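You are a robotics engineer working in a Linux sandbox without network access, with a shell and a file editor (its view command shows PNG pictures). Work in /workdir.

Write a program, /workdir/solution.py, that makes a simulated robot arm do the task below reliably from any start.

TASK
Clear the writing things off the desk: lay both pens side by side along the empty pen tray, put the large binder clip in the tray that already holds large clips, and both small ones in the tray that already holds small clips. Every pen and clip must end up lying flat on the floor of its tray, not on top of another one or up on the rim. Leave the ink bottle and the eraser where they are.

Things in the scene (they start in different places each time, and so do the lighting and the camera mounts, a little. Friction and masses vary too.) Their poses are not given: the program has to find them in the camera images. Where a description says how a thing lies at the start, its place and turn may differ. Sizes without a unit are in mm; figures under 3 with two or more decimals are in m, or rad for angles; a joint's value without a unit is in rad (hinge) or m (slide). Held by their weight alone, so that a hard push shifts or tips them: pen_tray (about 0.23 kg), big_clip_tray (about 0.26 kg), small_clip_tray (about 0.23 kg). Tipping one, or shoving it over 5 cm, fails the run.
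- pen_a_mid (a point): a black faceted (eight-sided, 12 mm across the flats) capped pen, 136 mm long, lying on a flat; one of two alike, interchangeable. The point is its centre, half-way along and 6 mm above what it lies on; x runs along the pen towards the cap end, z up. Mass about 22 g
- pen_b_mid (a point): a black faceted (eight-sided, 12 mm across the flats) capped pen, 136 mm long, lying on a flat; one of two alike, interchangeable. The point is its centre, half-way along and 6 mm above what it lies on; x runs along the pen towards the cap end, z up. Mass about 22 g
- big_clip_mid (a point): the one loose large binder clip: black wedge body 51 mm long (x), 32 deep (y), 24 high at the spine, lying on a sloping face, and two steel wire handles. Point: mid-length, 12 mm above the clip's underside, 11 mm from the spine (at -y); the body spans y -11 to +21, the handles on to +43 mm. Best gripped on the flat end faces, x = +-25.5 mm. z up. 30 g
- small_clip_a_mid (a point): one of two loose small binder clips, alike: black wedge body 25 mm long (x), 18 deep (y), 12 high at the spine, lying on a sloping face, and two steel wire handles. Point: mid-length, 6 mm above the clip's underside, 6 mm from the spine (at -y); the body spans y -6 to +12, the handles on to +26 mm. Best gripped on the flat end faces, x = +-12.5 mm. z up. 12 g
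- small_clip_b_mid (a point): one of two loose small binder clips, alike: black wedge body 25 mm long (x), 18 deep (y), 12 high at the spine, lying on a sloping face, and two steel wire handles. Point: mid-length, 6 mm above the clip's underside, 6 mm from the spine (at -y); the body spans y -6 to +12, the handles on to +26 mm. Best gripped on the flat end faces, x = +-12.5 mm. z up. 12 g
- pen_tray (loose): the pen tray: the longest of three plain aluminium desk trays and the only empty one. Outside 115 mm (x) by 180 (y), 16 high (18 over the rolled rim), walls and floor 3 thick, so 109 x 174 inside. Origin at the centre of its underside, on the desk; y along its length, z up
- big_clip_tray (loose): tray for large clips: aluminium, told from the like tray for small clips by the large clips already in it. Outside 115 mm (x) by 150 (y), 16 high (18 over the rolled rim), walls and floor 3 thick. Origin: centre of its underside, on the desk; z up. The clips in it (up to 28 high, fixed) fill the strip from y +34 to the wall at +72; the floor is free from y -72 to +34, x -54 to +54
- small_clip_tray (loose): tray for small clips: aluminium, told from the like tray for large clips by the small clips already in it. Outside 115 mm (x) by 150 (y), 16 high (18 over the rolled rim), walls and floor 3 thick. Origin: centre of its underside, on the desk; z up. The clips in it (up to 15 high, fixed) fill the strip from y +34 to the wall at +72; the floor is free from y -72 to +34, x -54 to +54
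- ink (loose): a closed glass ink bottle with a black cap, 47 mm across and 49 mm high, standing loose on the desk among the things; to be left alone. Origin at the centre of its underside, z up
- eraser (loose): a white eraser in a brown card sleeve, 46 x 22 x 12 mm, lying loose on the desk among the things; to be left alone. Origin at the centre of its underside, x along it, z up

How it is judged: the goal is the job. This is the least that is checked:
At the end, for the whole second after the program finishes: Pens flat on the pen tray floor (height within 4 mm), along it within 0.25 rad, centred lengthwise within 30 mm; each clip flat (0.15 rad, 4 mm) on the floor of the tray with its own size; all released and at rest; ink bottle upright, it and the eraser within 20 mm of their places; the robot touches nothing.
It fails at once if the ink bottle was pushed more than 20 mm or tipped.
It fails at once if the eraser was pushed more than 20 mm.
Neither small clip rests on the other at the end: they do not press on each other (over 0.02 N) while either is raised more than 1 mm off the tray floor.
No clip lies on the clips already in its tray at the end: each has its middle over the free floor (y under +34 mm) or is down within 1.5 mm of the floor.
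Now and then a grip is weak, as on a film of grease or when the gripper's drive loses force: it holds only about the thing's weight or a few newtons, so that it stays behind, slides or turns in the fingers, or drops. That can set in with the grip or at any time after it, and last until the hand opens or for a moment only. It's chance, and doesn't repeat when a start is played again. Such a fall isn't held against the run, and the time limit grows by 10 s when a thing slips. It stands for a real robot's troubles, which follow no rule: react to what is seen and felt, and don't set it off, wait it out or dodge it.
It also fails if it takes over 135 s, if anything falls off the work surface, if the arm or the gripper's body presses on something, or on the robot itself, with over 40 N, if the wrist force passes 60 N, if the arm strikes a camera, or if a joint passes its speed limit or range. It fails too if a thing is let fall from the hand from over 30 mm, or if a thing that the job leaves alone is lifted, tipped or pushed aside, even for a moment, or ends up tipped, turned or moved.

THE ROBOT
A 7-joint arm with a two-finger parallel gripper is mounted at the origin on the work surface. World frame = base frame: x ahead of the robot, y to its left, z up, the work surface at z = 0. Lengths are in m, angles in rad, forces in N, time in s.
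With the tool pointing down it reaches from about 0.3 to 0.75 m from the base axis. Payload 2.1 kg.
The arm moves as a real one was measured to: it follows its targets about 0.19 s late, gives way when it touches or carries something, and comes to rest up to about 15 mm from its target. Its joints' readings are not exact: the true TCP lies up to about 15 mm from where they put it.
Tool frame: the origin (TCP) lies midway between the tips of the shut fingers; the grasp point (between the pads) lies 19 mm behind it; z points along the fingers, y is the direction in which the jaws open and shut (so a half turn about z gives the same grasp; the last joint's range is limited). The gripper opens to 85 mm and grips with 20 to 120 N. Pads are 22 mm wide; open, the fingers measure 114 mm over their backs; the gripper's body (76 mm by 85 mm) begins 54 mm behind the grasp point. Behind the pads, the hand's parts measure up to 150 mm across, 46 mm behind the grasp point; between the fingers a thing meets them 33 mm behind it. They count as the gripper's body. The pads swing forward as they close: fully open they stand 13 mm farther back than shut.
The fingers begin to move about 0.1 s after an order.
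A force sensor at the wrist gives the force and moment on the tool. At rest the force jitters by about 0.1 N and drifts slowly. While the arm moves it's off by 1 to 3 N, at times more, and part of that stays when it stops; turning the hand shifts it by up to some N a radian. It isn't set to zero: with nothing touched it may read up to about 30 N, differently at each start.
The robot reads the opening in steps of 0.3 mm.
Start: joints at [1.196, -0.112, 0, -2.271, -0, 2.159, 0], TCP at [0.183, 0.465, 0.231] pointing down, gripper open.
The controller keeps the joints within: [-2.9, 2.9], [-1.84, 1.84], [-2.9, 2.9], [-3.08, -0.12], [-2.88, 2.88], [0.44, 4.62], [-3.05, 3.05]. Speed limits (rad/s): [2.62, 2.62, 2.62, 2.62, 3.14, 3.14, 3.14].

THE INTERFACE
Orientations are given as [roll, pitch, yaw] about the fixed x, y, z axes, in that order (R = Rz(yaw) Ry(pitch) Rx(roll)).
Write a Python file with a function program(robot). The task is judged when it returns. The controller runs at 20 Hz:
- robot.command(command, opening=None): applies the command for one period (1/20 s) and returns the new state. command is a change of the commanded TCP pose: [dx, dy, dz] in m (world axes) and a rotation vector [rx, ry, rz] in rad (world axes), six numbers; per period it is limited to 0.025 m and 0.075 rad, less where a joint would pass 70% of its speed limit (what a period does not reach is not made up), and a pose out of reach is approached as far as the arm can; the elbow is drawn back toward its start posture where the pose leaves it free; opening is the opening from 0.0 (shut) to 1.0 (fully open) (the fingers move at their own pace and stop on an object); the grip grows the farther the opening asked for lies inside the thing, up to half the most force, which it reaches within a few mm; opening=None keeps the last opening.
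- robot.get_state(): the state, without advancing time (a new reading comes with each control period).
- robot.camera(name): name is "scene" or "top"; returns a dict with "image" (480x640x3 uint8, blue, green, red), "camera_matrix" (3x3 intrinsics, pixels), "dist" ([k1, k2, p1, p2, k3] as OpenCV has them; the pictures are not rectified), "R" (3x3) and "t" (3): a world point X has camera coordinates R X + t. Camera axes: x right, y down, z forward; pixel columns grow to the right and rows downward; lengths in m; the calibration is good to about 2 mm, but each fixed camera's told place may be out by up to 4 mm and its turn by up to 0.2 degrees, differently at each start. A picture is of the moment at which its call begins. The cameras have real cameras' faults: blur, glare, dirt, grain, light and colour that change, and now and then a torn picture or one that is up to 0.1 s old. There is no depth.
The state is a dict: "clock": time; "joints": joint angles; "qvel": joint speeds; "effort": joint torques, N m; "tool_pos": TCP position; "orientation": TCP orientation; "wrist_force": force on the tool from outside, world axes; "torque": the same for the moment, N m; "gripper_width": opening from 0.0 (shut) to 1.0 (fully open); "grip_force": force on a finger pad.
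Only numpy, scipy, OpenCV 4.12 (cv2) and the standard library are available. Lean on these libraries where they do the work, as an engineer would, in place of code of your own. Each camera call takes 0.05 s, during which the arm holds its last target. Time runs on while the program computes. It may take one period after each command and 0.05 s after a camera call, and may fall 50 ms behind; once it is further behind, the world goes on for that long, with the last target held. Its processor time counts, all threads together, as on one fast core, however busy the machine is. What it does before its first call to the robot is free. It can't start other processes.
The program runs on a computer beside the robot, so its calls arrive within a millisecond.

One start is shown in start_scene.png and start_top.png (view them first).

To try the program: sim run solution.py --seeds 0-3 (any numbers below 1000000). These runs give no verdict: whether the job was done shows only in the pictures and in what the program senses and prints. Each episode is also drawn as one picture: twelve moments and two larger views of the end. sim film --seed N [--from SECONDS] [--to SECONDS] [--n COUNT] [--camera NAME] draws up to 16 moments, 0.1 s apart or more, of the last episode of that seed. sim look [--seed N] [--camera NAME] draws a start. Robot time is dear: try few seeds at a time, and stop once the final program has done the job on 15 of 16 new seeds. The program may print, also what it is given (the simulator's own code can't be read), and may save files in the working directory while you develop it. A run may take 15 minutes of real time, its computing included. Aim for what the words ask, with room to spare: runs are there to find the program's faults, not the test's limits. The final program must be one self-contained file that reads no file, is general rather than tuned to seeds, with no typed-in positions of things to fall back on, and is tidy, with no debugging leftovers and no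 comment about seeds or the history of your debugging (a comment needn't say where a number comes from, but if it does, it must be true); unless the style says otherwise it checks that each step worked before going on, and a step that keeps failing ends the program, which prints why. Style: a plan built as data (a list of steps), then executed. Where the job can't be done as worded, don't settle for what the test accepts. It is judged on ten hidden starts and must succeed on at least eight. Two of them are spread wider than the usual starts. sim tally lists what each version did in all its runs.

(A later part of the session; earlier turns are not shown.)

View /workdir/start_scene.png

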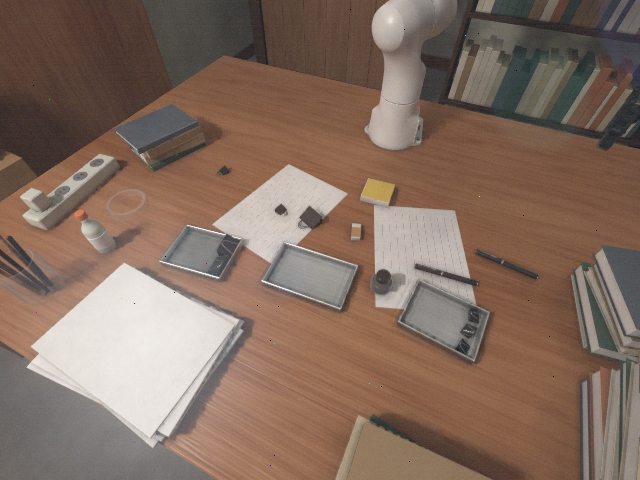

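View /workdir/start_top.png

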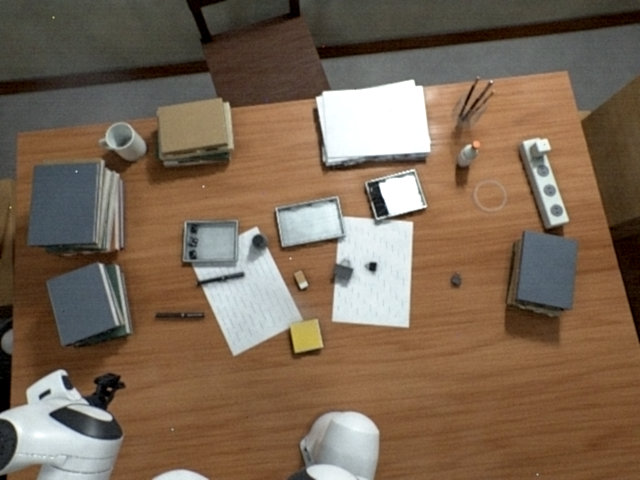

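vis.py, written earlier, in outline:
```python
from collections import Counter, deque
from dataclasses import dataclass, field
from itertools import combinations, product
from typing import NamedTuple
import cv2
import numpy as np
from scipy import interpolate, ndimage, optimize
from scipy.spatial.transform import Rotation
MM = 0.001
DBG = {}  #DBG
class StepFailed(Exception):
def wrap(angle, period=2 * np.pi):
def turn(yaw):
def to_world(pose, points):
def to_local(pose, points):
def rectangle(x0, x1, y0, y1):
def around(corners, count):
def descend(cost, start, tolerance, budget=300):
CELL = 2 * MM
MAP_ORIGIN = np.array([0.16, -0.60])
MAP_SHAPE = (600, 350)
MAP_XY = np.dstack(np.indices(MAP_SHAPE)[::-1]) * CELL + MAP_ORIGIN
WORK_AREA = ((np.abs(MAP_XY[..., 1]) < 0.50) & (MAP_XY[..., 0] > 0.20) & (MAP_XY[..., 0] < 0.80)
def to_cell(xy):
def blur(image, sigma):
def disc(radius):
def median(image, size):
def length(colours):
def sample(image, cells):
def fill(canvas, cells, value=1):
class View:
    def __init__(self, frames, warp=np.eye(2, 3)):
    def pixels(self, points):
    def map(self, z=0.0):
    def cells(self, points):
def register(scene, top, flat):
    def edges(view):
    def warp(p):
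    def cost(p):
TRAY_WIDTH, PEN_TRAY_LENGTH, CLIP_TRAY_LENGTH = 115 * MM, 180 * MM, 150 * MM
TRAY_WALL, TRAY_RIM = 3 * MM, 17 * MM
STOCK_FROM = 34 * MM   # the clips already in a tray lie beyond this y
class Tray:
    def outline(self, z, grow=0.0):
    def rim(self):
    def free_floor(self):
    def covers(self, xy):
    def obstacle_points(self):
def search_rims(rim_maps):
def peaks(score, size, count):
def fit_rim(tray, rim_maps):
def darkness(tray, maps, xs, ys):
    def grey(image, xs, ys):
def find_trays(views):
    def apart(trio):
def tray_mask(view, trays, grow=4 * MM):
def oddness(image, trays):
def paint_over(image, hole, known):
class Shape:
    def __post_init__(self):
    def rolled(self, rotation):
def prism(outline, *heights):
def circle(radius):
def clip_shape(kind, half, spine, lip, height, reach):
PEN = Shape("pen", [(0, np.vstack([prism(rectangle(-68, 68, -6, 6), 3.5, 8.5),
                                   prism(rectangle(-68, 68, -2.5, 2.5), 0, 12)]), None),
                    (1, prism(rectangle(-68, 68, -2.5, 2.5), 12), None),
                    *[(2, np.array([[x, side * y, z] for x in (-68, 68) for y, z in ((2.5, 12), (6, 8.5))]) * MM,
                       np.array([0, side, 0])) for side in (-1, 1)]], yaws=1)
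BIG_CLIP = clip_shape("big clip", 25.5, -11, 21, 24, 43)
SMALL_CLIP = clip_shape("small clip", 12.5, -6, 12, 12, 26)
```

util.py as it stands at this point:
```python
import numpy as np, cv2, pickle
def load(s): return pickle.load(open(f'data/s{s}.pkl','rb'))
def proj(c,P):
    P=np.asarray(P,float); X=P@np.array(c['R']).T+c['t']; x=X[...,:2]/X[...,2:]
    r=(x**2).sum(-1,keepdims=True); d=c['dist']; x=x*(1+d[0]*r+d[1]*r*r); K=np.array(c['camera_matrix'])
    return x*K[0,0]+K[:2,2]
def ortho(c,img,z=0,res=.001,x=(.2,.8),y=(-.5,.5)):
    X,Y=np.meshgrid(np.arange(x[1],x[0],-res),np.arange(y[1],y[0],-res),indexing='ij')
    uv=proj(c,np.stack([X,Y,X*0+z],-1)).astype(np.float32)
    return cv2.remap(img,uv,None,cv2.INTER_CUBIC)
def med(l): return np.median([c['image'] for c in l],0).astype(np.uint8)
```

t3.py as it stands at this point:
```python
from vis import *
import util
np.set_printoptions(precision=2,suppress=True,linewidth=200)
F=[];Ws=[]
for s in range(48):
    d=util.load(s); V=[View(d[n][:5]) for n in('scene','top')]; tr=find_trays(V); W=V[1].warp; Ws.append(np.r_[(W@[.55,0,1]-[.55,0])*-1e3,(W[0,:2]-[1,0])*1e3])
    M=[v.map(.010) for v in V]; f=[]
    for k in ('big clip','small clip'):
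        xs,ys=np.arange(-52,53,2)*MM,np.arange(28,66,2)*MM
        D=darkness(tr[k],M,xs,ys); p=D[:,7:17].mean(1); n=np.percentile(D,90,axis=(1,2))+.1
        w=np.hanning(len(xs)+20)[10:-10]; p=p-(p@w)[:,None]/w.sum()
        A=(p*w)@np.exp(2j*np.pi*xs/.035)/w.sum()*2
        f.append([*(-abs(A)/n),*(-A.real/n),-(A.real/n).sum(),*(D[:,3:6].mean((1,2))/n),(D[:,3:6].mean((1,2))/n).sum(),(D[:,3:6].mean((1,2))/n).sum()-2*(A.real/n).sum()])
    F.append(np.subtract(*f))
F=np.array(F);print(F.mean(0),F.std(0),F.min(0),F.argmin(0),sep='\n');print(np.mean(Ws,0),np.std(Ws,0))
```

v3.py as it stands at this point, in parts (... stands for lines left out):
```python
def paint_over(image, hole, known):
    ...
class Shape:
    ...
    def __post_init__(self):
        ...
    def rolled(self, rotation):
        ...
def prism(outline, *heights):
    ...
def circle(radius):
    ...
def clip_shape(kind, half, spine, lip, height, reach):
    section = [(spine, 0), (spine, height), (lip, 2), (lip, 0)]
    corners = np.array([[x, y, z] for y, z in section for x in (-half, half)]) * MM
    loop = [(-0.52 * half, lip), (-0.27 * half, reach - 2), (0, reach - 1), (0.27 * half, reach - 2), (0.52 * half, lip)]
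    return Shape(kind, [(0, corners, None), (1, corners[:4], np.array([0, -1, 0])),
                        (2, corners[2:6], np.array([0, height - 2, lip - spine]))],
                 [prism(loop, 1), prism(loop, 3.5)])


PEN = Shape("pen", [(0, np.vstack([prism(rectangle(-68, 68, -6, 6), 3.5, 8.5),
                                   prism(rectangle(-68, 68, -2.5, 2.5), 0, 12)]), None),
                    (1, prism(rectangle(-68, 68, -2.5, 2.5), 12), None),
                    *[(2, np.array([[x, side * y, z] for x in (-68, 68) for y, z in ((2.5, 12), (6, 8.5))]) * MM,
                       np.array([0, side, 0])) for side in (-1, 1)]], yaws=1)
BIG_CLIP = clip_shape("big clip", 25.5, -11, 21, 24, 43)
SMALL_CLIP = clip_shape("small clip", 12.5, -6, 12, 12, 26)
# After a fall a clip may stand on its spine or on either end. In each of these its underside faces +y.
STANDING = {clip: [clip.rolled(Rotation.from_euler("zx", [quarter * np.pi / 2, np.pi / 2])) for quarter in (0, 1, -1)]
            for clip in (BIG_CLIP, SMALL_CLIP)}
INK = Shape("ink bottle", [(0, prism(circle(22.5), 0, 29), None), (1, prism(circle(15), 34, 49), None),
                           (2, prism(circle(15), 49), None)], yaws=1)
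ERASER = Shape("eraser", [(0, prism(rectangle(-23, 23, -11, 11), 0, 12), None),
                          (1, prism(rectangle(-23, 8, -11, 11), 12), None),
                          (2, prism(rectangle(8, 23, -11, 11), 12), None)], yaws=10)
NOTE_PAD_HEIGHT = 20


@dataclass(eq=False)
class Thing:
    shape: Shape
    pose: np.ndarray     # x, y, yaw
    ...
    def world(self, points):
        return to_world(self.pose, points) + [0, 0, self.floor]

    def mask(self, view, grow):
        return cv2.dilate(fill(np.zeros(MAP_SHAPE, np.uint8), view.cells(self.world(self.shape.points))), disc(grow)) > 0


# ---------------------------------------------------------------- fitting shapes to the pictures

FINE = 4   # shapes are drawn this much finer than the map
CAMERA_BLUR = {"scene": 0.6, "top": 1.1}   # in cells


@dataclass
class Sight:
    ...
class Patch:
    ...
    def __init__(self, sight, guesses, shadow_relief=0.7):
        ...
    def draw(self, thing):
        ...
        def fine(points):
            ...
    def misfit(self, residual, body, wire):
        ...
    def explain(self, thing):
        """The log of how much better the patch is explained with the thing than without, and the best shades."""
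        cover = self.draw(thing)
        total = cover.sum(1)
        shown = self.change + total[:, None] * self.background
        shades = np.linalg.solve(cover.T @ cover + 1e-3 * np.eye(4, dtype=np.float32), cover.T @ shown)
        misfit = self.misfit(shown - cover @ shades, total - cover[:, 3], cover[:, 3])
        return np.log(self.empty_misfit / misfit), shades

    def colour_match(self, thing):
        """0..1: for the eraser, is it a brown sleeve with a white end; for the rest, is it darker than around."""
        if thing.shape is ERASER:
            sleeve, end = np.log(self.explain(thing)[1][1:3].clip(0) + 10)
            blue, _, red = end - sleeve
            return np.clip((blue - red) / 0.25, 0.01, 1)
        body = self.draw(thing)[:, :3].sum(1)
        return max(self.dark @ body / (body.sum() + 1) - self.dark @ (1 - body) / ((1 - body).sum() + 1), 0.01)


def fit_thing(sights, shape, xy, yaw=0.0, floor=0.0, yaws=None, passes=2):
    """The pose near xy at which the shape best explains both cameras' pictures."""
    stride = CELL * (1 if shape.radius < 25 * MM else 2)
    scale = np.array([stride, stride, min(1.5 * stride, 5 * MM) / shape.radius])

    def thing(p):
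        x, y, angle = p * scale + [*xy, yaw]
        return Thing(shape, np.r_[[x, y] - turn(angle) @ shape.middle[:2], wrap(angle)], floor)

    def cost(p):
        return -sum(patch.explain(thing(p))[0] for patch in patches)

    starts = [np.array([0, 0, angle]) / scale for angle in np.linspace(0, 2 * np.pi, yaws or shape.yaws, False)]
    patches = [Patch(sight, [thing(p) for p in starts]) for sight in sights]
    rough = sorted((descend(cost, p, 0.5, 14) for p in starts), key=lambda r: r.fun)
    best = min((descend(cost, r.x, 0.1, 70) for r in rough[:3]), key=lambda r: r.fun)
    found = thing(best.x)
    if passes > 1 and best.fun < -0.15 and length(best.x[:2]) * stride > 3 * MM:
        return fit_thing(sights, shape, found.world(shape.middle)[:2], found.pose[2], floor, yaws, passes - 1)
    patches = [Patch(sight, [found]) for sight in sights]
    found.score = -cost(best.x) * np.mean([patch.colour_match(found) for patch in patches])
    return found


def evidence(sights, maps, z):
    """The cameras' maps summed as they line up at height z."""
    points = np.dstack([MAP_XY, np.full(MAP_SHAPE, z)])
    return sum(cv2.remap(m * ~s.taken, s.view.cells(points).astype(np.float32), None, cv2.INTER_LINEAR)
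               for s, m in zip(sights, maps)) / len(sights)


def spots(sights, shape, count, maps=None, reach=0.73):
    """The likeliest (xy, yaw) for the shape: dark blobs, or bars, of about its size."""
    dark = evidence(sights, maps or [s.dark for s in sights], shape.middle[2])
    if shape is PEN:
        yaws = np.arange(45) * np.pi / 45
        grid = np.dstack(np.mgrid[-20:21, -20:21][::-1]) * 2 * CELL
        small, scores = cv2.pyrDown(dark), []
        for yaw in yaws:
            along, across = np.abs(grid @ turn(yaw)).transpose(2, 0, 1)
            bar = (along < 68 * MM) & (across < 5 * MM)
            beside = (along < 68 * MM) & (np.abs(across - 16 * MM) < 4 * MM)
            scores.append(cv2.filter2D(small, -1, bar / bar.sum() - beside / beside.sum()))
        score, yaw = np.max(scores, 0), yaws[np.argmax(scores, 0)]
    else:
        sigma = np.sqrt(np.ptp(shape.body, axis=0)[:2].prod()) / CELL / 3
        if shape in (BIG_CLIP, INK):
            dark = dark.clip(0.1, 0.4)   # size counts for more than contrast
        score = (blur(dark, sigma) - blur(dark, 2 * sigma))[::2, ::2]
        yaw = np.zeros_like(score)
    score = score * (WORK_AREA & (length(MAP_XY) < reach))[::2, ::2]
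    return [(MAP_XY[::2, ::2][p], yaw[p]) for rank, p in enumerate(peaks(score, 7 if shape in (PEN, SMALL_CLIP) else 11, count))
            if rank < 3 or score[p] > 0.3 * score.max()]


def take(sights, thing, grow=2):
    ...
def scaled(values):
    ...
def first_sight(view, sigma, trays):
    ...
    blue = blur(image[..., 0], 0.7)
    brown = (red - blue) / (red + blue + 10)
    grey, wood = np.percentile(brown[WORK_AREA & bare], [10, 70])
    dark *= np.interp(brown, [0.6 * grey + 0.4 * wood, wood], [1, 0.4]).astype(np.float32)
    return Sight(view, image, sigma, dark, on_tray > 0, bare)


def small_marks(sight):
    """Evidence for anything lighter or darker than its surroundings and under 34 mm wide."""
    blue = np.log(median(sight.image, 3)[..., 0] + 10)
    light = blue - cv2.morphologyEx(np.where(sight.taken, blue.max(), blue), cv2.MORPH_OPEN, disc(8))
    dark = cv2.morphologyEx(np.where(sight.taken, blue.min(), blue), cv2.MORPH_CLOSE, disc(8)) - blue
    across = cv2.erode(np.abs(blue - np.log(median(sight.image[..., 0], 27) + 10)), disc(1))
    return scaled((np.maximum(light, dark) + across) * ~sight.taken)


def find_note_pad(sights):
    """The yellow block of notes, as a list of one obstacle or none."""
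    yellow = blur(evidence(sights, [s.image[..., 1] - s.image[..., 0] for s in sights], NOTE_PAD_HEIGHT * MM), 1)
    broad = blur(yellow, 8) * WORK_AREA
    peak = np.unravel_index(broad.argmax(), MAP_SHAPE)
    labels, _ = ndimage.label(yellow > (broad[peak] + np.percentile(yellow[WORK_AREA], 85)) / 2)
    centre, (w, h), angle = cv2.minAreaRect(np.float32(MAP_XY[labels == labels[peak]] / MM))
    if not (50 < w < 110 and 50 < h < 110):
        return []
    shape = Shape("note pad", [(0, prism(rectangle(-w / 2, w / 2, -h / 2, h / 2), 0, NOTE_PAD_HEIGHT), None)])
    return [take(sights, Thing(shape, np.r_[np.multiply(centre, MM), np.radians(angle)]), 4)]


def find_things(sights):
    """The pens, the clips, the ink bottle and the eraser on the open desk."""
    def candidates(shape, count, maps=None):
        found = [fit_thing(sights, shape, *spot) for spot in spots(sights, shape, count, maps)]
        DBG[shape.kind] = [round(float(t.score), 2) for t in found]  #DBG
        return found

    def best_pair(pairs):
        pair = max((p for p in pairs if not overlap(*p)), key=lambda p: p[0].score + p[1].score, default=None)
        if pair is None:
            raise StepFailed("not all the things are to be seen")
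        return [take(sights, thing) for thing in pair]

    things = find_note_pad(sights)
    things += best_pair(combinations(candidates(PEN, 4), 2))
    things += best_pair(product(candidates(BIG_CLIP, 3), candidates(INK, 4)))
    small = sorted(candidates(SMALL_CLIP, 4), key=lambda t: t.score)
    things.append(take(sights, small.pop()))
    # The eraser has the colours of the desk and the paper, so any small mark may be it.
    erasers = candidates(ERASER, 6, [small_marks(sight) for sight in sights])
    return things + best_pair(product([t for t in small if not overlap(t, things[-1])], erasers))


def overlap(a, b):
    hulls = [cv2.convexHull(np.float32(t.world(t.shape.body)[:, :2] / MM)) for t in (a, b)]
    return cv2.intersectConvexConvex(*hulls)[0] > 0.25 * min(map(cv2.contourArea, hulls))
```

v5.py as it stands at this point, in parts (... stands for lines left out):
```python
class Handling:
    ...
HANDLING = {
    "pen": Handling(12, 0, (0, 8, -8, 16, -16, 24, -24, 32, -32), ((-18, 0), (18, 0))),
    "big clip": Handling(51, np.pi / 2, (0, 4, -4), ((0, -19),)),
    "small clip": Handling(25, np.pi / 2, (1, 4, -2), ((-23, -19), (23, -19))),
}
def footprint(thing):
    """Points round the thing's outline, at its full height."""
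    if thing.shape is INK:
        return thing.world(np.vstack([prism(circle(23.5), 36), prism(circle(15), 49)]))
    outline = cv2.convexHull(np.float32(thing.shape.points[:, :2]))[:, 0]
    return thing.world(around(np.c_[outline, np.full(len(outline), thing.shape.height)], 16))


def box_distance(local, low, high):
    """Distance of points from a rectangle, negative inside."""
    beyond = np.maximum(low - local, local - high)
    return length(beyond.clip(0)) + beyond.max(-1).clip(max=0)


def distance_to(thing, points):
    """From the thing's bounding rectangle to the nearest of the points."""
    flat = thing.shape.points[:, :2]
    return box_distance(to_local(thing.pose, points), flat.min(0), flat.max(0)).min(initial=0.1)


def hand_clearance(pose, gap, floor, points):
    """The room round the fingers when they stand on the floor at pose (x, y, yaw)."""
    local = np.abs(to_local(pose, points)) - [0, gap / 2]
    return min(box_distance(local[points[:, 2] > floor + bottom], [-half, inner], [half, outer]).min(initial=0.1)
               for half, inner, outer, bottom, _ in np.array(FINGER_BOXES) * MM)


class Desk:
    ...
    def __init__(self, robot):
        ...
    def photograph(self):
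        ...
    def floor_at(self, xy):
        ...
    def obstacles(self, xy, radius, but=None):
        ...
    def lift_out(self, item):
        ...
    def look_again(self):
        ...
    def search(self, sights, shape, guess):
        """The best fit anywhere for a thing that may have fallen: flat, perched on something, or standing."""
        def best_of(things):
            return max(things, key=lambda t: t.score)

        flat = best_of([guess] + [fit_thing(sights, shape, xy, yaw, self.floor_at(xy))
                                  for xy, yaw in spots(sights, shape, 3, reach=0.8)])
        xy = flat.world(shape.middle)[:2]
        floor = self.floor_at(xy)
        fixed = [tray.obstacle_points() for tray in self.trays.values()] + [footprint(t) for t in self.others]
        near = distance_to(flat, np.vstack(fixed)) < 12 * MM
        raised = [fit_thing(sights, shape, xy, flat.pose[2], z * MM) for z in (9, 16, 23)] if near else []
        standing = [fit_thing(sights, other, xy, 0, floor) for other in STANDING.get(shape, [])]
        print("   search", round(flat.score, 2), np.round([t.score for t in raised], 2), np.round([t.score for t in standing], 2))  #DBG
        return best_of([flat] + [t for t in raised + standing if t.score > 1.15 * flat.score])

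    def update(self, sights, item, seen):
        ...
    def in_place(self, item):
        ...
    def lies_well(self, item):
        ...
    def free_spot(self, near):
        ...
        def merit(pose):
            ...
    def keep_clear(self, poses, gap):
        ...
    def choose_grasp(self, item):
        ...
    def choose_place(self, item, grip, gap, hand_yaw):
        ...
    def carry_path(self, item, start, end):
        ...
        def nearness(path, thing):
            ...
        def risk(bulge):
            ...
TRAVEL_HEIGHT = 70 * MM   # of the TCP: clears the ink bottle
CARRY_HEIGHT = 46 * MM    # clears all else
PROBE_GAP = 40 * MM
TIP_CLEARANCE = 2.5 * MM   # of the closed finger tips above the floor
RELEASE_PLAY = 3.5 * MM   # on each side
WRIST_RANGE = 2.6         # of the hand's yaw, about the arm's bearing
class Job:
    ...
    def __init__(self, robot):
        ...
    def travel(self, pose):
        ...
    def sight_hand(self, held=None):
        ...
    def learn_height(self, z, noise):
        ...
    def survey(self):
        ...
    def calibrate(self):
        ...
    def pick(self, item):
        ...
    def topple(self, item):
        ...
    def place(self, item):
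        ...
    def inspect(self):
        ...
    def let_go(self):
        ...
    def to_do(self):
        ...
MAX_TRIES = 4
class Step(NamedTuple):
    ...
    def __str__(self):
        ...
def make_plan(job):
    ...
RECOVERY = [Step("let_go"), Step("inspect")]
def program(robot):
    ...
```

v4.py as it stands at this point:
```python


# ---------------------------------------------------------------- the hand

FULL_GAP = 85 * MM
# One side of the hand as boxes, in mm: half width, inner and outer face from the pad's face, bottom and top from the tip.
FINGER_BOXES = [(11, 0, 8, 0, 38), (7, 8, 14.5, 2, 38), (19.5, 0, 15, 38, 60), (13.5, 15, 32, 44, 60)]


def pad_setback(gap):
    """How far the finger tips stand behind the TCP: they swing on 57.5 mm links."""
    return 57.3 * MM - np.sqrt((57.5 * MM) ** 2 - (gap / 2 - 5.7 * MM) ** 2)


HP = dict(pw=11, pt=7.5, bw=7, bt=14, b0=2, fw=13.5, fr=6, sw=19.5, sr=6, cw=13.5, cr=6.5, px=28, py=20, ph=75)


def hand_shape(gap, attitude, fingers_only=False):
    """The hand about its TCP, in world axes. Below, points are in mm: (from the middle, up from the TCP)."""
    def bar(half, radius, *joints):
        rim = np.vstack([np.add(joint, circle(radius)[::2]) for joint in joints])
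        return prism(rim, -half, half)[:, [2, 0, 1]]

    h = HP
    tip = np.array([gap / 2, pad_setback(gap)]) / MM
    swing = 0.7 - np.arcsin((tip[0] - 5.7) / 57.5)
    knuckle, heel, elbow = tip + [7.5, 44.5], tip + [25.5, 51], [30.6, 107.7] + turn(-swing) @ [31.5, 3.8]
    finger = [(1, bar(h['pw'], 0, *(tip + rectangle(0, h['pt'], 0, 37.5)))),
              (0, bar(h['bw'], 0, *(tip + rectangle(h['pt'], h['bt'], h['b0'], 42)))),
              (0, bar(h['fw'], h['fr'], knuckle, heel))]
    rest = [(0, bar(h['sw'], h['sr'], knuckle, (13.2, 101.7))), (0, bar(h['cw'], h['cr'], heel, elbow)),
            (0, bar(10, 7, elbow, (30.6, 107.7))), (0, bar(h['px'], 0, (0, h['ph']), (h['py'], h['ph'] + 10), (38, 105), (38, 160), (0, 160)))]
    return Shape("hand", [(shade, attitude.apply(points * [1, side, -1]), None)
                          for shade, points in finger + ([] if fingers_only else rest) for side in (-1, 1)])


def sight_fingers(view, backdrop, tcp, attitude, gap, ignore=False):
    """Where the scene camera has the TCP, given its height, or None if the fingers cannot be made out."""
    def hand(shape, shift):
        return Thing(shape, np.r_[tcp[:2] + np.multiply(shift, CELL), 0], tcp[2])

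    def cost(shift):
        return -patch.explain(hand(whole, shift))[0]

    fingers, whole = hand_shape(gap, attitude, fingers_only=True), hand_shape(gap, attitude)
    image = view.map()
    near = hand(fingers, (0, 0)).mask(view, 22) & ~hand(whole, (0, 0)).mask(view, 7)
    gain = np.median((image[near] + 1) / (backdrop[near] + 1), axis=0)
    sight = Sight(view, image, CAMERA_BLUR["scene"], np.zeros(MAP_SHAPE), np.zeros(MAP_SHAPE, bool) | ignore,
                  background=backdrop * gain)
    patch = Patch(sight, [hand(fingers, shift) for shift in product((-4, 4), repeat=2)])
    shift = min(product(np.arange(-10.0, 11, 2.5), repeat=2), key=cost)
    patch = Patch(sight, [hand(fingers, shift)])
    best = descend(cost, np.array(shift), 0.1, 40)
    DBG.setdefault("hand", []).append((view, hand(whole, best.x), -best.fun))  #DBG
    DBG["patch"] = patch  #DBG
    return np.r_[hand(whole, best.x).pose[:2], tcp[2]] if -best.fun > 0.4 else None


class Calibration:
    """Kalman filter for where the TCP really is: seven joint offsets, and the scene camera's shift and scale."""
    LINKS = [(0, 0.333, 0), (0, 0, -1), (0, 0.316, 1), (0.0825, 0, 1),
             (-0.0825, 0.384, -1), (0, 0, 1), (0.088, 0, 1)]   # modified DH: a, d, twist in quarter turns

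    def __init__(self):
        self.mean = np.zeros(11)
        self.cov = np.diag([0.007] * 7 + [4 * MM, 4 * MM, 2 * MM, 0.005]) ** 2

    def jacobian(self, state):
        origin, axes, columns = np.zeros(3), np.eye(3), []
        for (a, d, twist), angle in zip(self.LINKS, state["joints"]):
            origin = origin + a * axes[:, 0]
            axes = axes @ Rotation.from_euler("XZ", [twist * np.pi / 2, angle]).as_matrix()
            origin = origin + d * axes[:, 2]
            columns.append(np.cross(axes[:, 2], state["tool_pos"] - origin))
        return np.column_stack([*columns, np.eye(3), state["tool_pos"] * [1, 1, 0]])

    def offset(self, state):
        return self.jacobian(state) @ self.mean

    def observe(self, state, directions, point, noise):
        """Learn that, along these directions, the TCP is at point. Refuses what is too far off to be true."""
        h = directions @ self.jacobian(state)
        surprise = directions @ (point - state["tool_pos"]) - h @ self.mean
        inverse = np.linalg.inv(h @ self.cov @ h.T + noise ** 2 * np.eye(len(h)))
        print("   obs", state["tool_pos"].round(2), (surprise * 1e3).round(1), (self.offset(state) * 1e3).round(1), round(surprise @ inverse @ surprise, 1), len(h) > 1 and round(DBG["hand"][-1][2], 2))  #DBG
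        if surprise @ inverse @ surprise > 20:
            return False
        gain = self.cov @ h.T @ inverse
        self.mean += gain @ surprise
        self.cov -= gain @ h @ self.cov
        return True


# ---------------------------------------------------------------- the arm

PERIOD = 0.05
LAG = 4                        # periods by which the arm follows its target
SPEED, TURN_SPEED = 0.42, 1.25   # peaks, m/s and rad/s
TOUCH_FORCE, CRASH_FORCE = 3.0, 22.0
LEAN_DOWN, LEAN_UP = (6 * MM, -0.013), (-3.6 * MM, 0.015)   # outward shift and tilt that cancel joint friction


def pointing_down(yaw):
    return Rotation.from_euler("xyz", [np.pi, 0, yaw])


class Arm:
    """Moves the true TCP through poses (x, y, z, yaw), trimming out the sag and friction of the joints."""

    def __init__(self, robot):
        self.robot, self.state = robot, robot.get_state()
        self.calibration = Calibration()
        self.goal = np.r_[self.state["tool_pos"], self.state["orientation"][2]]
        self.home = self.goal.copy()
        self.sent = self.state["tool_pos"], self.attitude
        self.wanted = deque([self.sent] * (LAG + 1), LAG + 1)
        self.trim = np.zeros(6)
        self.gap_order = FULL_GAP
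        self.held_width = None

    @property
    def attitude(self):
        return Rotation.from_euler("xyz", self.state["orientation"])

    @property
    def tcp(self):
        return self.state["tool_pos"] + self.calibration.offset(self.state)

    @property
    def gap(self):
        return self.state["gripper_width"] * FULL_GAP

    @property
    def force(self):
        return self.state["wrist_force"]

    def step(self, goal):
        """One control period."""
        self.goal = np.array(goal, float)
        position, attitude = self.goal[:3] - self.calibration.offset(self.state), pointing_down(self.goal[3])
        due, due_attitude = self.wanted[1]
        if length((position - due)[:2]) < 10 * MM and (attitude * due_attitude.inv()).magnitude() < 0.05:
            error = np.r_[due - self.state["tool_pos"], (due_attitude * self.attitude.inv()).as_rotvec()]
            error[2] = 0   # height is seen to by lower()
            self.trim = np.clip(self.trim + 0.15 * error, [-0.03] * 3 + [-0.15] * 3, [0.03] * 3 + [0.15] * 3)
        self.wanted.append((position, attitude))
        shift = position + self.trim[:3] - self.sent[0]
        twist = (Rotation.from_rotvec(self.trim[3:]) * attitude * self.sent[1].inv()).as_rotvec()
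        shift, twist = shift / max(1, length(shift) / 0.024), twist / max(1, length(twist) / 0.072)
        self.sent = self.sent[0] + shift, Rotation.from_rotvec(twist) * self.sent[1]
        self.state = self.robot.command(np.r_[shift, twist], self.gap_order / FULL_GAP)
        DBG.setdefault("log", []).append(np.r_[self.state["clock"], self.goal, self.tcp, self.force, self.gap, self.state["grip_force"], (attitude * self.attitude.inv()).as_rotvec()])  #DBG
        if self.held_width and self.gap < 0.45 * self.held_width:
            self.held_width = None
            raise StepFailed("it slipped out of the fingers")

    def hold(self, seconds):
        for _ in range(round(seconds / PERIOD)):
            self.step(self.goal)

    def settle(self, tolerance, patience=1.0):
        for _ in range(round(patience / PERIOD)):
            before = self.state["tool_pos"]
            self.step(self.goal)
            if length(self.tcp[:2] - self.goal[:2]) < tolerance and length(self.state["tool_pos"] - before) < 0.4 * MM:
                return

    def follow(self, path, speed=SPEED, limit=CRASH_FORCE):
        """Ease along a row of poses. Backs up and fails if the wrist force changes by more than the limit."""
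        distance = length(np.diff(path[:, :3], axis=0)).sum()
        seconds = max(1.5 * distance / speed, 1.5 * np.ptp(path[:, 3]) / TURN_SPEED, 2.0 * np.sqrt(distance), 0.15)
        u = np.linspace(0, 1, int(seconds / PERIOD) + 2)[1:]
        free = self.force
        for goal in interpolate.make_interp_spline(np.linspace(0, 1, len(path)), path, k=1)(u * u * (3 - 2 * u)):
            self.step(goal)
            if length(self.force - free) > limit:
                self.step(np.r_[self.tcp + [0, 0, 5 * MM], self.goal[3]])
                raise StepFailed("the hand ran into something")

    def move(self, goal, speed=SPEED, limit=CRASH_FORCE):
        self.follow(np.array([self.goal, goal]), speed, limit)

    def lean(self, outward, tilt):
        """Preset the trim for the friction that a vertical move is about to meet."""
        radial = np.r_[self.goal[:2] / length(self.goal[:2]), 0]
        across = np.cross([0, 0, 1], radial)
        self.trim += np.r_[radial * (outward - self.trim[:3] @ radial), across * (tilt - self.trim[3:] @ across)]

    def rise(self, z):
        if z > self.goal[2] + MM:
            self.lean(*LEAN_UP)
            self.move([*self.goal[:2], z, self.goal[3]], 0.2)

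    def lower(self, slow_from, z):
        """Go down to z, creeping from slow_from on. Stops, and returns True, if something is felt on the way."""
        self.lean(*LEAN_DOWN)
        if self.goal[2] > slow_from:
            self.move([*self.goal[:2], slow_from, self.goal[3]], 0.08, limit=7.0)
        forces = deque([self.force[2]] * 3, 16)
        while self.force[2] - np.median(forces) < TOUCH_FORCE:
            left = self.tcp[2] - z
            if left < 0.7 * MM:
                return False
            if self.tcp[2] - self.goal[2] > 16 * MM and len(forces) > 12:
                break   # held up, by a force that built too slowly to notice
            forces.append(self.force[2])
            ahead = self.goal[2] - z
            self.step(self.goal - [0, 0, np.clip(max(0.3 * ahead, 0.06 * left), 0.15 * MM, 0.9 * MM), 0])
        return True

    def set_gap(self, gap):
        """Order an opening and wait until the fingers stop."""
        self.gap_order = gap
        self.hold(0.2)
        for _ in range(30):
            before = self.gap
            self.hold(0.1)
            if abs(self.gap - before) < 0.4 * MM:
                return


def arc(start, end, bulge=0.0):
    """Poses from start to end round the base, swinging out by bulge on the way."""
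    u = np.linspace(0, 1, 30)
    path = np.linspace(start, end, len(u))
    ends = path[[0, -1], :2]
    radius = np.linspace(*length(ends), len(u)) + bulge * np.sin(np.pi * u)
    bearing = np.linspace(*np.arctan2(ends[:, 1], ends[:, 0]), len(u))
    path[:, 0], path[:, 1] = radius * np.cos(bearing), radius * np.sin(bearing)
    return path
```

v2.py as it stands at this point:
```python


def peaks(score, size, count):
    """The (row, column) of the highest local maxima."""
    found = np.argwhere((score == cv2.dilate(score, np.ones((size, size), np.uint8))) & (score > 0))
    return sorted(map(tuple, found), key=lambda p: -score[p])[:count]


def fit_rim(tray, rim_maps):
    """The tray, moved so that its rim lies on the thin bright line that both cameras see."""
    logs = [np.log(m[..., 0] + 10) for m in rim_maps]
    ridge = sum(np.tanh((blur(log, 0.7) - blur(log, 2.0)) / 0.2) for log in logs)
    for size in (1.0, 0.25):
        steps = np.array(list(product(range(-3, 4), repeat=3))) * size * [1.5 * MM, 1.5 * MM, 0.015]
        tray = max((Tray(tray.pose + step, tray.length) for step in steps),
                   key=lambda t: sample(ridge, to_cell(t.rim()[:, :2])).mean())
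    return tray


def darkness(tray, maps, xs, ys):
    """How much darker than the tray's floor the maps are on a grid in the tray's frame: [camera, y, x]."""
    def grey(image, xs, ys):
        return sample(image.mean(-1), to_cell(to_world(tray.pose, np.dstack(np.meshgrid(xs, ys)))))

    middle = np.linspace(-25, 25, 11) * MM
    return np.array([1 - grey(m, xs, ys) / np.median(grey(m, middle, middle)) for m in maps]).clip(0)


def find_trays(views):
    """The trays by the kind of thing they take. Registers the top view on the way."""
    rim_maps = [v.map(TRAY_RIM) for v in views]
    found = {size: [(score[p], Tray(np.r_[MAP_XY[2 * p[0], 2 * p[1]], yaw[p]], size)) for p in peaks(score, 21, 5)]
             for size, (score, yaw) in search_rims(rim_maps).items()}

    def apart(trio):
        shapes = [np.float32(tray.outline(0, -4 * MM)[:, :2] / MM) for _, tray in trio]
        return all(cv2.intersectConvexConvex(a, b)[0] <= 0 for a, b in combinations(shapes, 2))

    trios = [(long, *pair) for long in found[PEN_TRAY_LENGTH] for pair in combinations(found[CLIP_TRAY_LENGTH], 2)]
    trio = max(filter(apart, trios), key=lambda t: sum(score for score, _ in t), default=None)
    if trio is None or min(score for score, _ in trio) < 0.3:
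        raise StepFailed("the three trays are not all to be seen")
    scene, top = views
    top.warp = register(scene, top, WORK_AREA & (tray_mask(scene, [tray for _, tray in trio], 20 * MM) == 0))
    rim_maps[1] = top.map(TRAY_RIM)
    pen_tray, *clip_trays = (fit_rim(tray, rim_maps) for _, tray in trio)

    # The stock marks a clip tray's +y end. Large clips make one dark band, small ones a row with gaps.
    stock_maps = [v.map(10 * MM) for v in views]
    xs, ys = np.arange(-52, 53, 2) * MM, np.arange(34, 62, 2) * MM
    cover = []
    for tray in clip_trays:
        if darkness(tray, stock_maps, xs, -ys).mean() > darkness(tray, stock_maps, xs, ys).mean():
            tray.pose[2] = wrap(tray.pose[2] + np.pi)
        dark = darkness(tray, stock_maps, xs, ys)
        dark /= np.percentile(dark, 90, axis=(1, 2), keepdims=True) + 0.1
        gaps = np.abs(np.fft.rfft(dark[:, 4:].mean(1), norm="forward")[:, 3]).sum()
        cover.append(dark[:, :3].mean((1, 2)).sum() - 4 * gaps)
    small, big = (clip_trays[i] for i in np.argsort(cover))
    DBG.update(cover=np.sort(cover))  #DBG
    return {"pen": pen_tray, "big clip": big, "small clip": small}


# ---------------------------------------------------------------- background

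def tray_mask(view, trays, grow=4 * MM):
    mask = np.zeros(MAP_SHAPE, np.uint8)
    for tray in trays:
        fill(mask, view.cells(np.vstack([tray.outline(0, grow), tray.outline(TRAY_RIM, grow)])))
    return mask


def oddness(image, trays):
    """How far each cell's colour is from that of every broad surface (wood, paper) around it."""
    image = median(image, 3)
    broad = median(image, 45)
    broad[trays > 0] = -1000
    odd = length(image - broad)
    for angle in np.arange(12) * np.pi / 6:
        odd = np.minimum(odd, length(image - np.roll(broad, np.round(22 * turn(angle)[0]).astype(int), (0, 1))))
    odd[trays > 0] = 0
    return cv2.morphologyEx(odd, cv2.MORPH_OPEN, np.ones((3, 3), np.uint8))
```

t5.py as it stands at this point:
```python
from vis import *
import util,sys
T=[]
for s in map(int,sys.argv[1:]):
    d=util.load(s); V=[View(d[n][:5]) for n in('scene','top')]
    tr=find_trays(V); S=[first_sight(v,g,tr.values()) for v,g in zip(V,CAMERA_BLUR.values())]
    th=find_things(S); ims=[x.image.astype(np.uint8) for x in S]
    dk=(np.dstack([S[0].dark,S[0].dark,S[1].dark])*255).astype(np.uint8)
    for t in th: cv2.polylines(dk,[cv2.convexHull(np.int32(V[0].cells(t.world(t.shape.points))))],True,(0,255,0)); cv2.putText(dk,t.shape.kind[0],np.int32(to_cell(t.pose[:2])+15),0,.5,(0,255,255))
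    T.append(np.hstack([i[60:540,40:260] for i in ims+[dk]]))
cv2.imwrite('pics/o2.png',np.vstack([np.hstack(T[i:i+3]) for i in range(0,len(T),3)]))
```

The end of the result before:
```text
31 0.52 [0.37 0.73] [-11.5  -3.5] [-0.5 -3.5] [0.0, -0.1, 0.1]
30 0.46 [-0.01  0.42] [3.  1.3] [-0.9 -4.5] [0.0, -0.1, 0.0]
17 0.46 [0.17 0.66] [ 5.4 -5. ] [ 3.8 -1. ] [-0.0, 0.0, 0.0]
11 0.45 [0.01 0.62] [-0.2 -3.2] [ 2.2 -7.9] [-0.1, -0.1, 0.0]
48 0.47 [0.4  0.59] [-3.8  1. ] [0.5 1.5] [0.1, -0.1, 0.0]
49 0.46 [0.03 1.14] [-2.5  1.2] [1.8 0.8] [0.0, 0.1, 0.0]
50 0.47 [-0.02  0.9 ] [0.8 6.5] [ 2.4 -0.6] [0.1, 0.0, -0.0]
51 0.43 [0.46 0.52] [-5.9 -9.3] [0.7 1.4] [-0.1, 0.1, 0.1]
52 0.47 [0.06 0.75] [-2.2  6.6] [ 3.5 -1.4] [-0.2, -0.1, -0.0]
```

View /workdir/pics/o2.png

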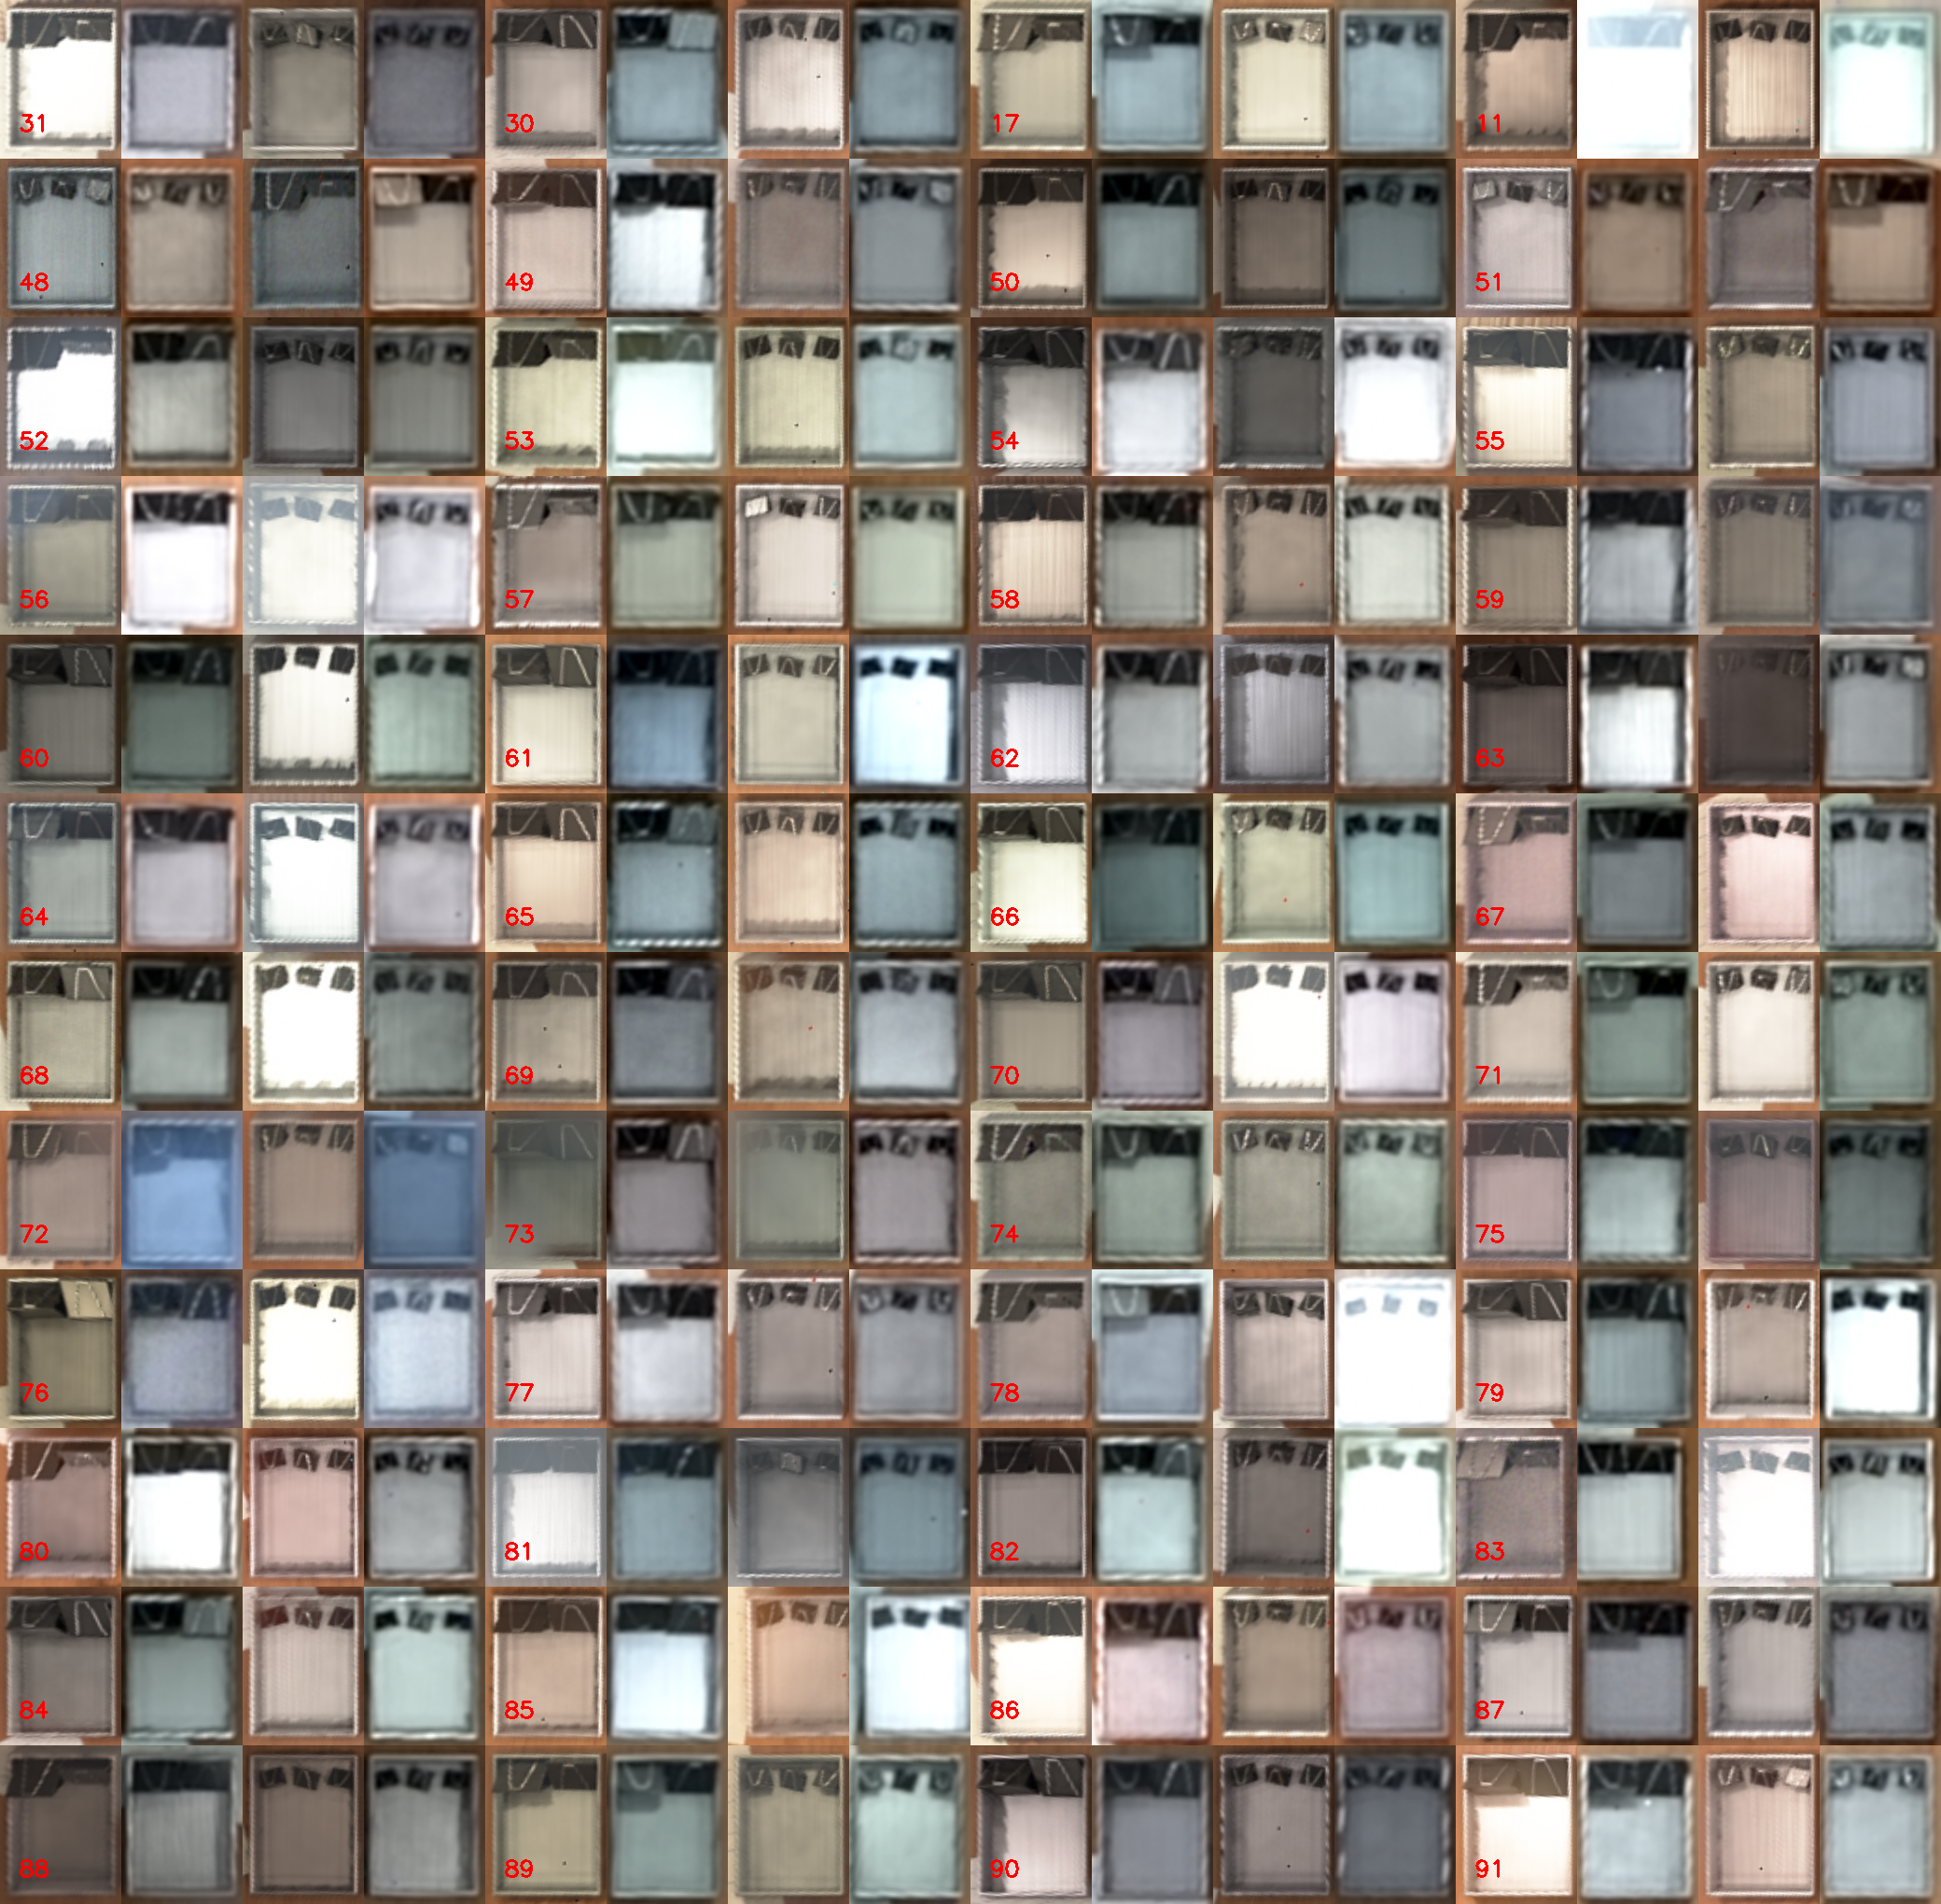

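```bash
cd /workdir; python3 - <<'E'
s=open('v3.py').read()
a=s.index("def small_marks"); b=s.index("def find_note_pad")
s=s[:a]+'''def find_eraser(sights):
    """The eraser has the colours of wood and paper, so it is sought as a brown-to-white edge just 22 mm long."""
    logs = [np.log(blur(s.view.map(ERASER.height), 0.6) + 10) for s in sights]
    slope = np.dstack([cv2.Sobel(blur(sum(logs)[..., 0], 1.2), -1, *d, scale=1 / 8) for d in ((1, 0), (0, 1))])
    seeds = (length(slope) > 0.05) & WORK_AREA & (cv2.dilate(np.uint8(sights[1].taken), disc(5)) == 0)
    yaws = (np.arctan2(*slope[seeds].T[::-1])[:, None] + [-0.2, 0, 0.2]).ravel()
    xy = np.repeat(MAP_XY[seeds], 3, axis=0)
    grid = np.array(list(product((-24, -18, -12, -6, 5, 10), (-15, -7, 0, 7, 15)))) * MM
    cells = np.round(to_cell(xy[:, None] + np.einsum("ijn,pj->npi", turn(yaws), grid))).astype(int)
    score = 0
    for log in logs:
        colours = log[cells[..., 1], cells[..., 0]].reshape(-1, 6, 5, 3)
        sleeve, end = colours[:, :4, 1:4], colours[:, 4:, 1:4]
        blue, _, red = (end.mean((1, 2)) - sleeve.mean((1, 2))).T
        sides = length(colours[:, :, [1, 3]] - colours[:, :, [0, 4]])
        flanks = ((sides[:, :4].mean(1) + sides[:, 4:].mean(1)) / 2).min(1)
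        uneven = length(sleeve.std((1, 2))) + length(end.std((1, 2)))
        score = score + np.min([flanks, blue, 2 * (blue - red)], axis=0) / (uneven + 0.15)
    best = np.argmax(score)
    DBG["eraser"] = [round(float(score[best]), 2), round(float(score[length(xy - xy[best]) > .03].max()), 2)]  #DBG
    return Thing(ERASER, np.r_[xy[best] - turn(yaws[best]) @ [8 * MM, 0], yaws[best]], score=score[best])


'''+s[b:]
a=s.index("    small = sorted(cand"); b=s.index("def overlap")
s=s[:a]+'''    things.append(take(sights, find_eraser(sights)))
    return things + best_pair(combinations(candidates(SMALL_CLIP, 5), 2))


'''+s[b:]
s=s.replace("def find_things(sights):","def find_things(sights, trays):").replace('''    def candidates(shape, count, maps=None):
        found = [fit_thing(sights, shape, *spot) for spot in spots(sights, shape, count, maps)]
''','''    # The shadow along a tray's wall looks much like a pen, so the search keeps off the trays.
    area = WORK_AREA & (length(MAP_XY) < 0.73) & (tray_mask(sights[1].view, trays, 11 * MM) == 0)
    walls = np.vstack([tray.obstacle_points() for tray in trays])

    def candidates(shape, count):
        found = [fit_thing(sights, shape, *spot) for spot in spots(sights, shape, count, area)]
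        for thing in found:
            thing.score *= np.interp(distance_to(thing, walls), [3 * MM, 10 * MM], [0.3, 1])
''')
s=s.replace("count, maps=None, reach=0.73)","count, area)").replace("maps or [s.dark","[s.dark").replace("(WORK_AREA & (length(MAP_XY) < reach))[::2","area[::2")
a=s.index("    def colour_match"); b=s.index("        body = self.draw(thing)[:, :3]")
s=s[:a]+'''    def contrast(self, thing):
        """How much more evidence of something black there is on the thing than around it."""
'''+s[b:]
s=s.replace("patch.colour_match(","patch.contrast(").replace("misfit), shades\n","misfit)\n").replace("(thing(p))[0]","(thing(p))").replace("with the thing than without, and the best shades.","with the thing, its shades free, than without.")
a=s.index("ERASER = Shape"); b=s.index("NOTE_PAD_HEIGHT = ")
s=s[:a]+'ERASER = Shape("eraser", [(0, prism(rectangle(-23, 23, -11, 11), 0, 12), None)])\n'+s[b:]
s5=open('v5.py').read(); a=s5.index("def box_distance"); b=s5.index("def hand_clearance")
s=s.replace("# ---------------------------------------------------------------- fitting shapes",s5[a:b]+"# ---------------------------------------------------------------- fitting shapes")
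open('v3.py','w').write(s)
s5=(s5[:a]+s5[b:]).replace("find_things(sights)","find_things(sights, self.trays.values())").replace("3, reach=0.8)","3, WORK_AREA)"); open('v5.py','w').write(s5)
s=open('v4.py').read().replace("shift))[0]","shift))"); open('v4.py','w').write(s)
s=open('v2.py').read()
s=s.replace("ridge = sum(np.tanh((blur(log, 0.7) - blur(log, 2.0)) / 0.2) for log in logs)","ridge = blur(sum(np.tanh(cv2.morphologyEx(log, cv2.MORPH_TOPHAT, disc(2)) / 0.15) for log in logs), 0.7)")
s=s.replace("key=lambda t: sample(ridge, to_cell(t.rim()[:, :2])).mean())","key=lambda t: np.sqrt(sample(ridge, to_cell(t.rim()[:, :2])).reshape(-1, 4).mean(0)).sum())")
open('v2.py','w').write(s)
for f in ('t4.py','t5.py'):
    s=open(f).read().replace("find_things(S)","find_things(S,tr.values())"); open(f,'w').write(s)
E
cat v1.py v2.py v3.py > vis.py; cp data/fit0.pkl data/lab0.pkl; cp data/fit48.pkl data/lab48.pkl
cat > t3.py <<'E'
from vis import *
import util,pickle
from multiprocessing import Pool
lab=pickle.load(open('data/lab0.pkl','rb'))+pickle.load(open('data/lab48.pkl','rb'))
def run(s):
    d=util.load(s); V=[View(d[n][:5]) for n in('scene','top')]; tr=find_trays(V); M=[v.map(.010) for v in V]; out=[]
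    for k,p in lab[s][1].items():
        t=min(tr.values(),key=lambda t:length(t.pose[:2]-p[:2]))
        if length(t.pose[:2]-p[:2])>.0022: print(s,k,((t.pose-p)*1e3).round(1))
        if k!='pen':
            g=np.dstack(np.meshgrid(np.arange(-52,53,2),np.arange(0,73,2)))*MM
            out.append([sample(m.mean(-1),to_cell(to_world(t.pose,g))) for m in M])
    return out[::-1] if s in(48,51) else out
A=np.array(Pool(4).map(run,range(96))); np.save('data/stock.npy',A)
L=np.log(A+10); G=np.abs(np.stack(np.gradient(L,axis=(-2,-1)),3)); G/=G[...,12:33,:].mean((-1,-2,-3),keepdims=True); G=np.sqrt(G)
im=np.vstack([np.hstack([G[:,k,c,a].mean(0) for c in(0,1) for a in (0,1)]) for k in(0,1)])
cv2.imwrite('pics/o2.png',cv2.resize((im*130).clip(0,255).astype('u1'),None,fx=7,fy=7,interpolation=0))
E
OMP_NUM_THREADS=1 python3 t3.py
```

View /workdir/pics/o2.png

```text
10 pen [  6.    0.  -11.2]
58 pen [  0.   10.5 -37.5]
64 pen [ -7.9   0.8 -22.5]
85 small clip [  9.7   0.4 -30. ]
0 pen [ 2.2  0.  -3.8]
45 small clip [ 0.  10.1  0. ]
```

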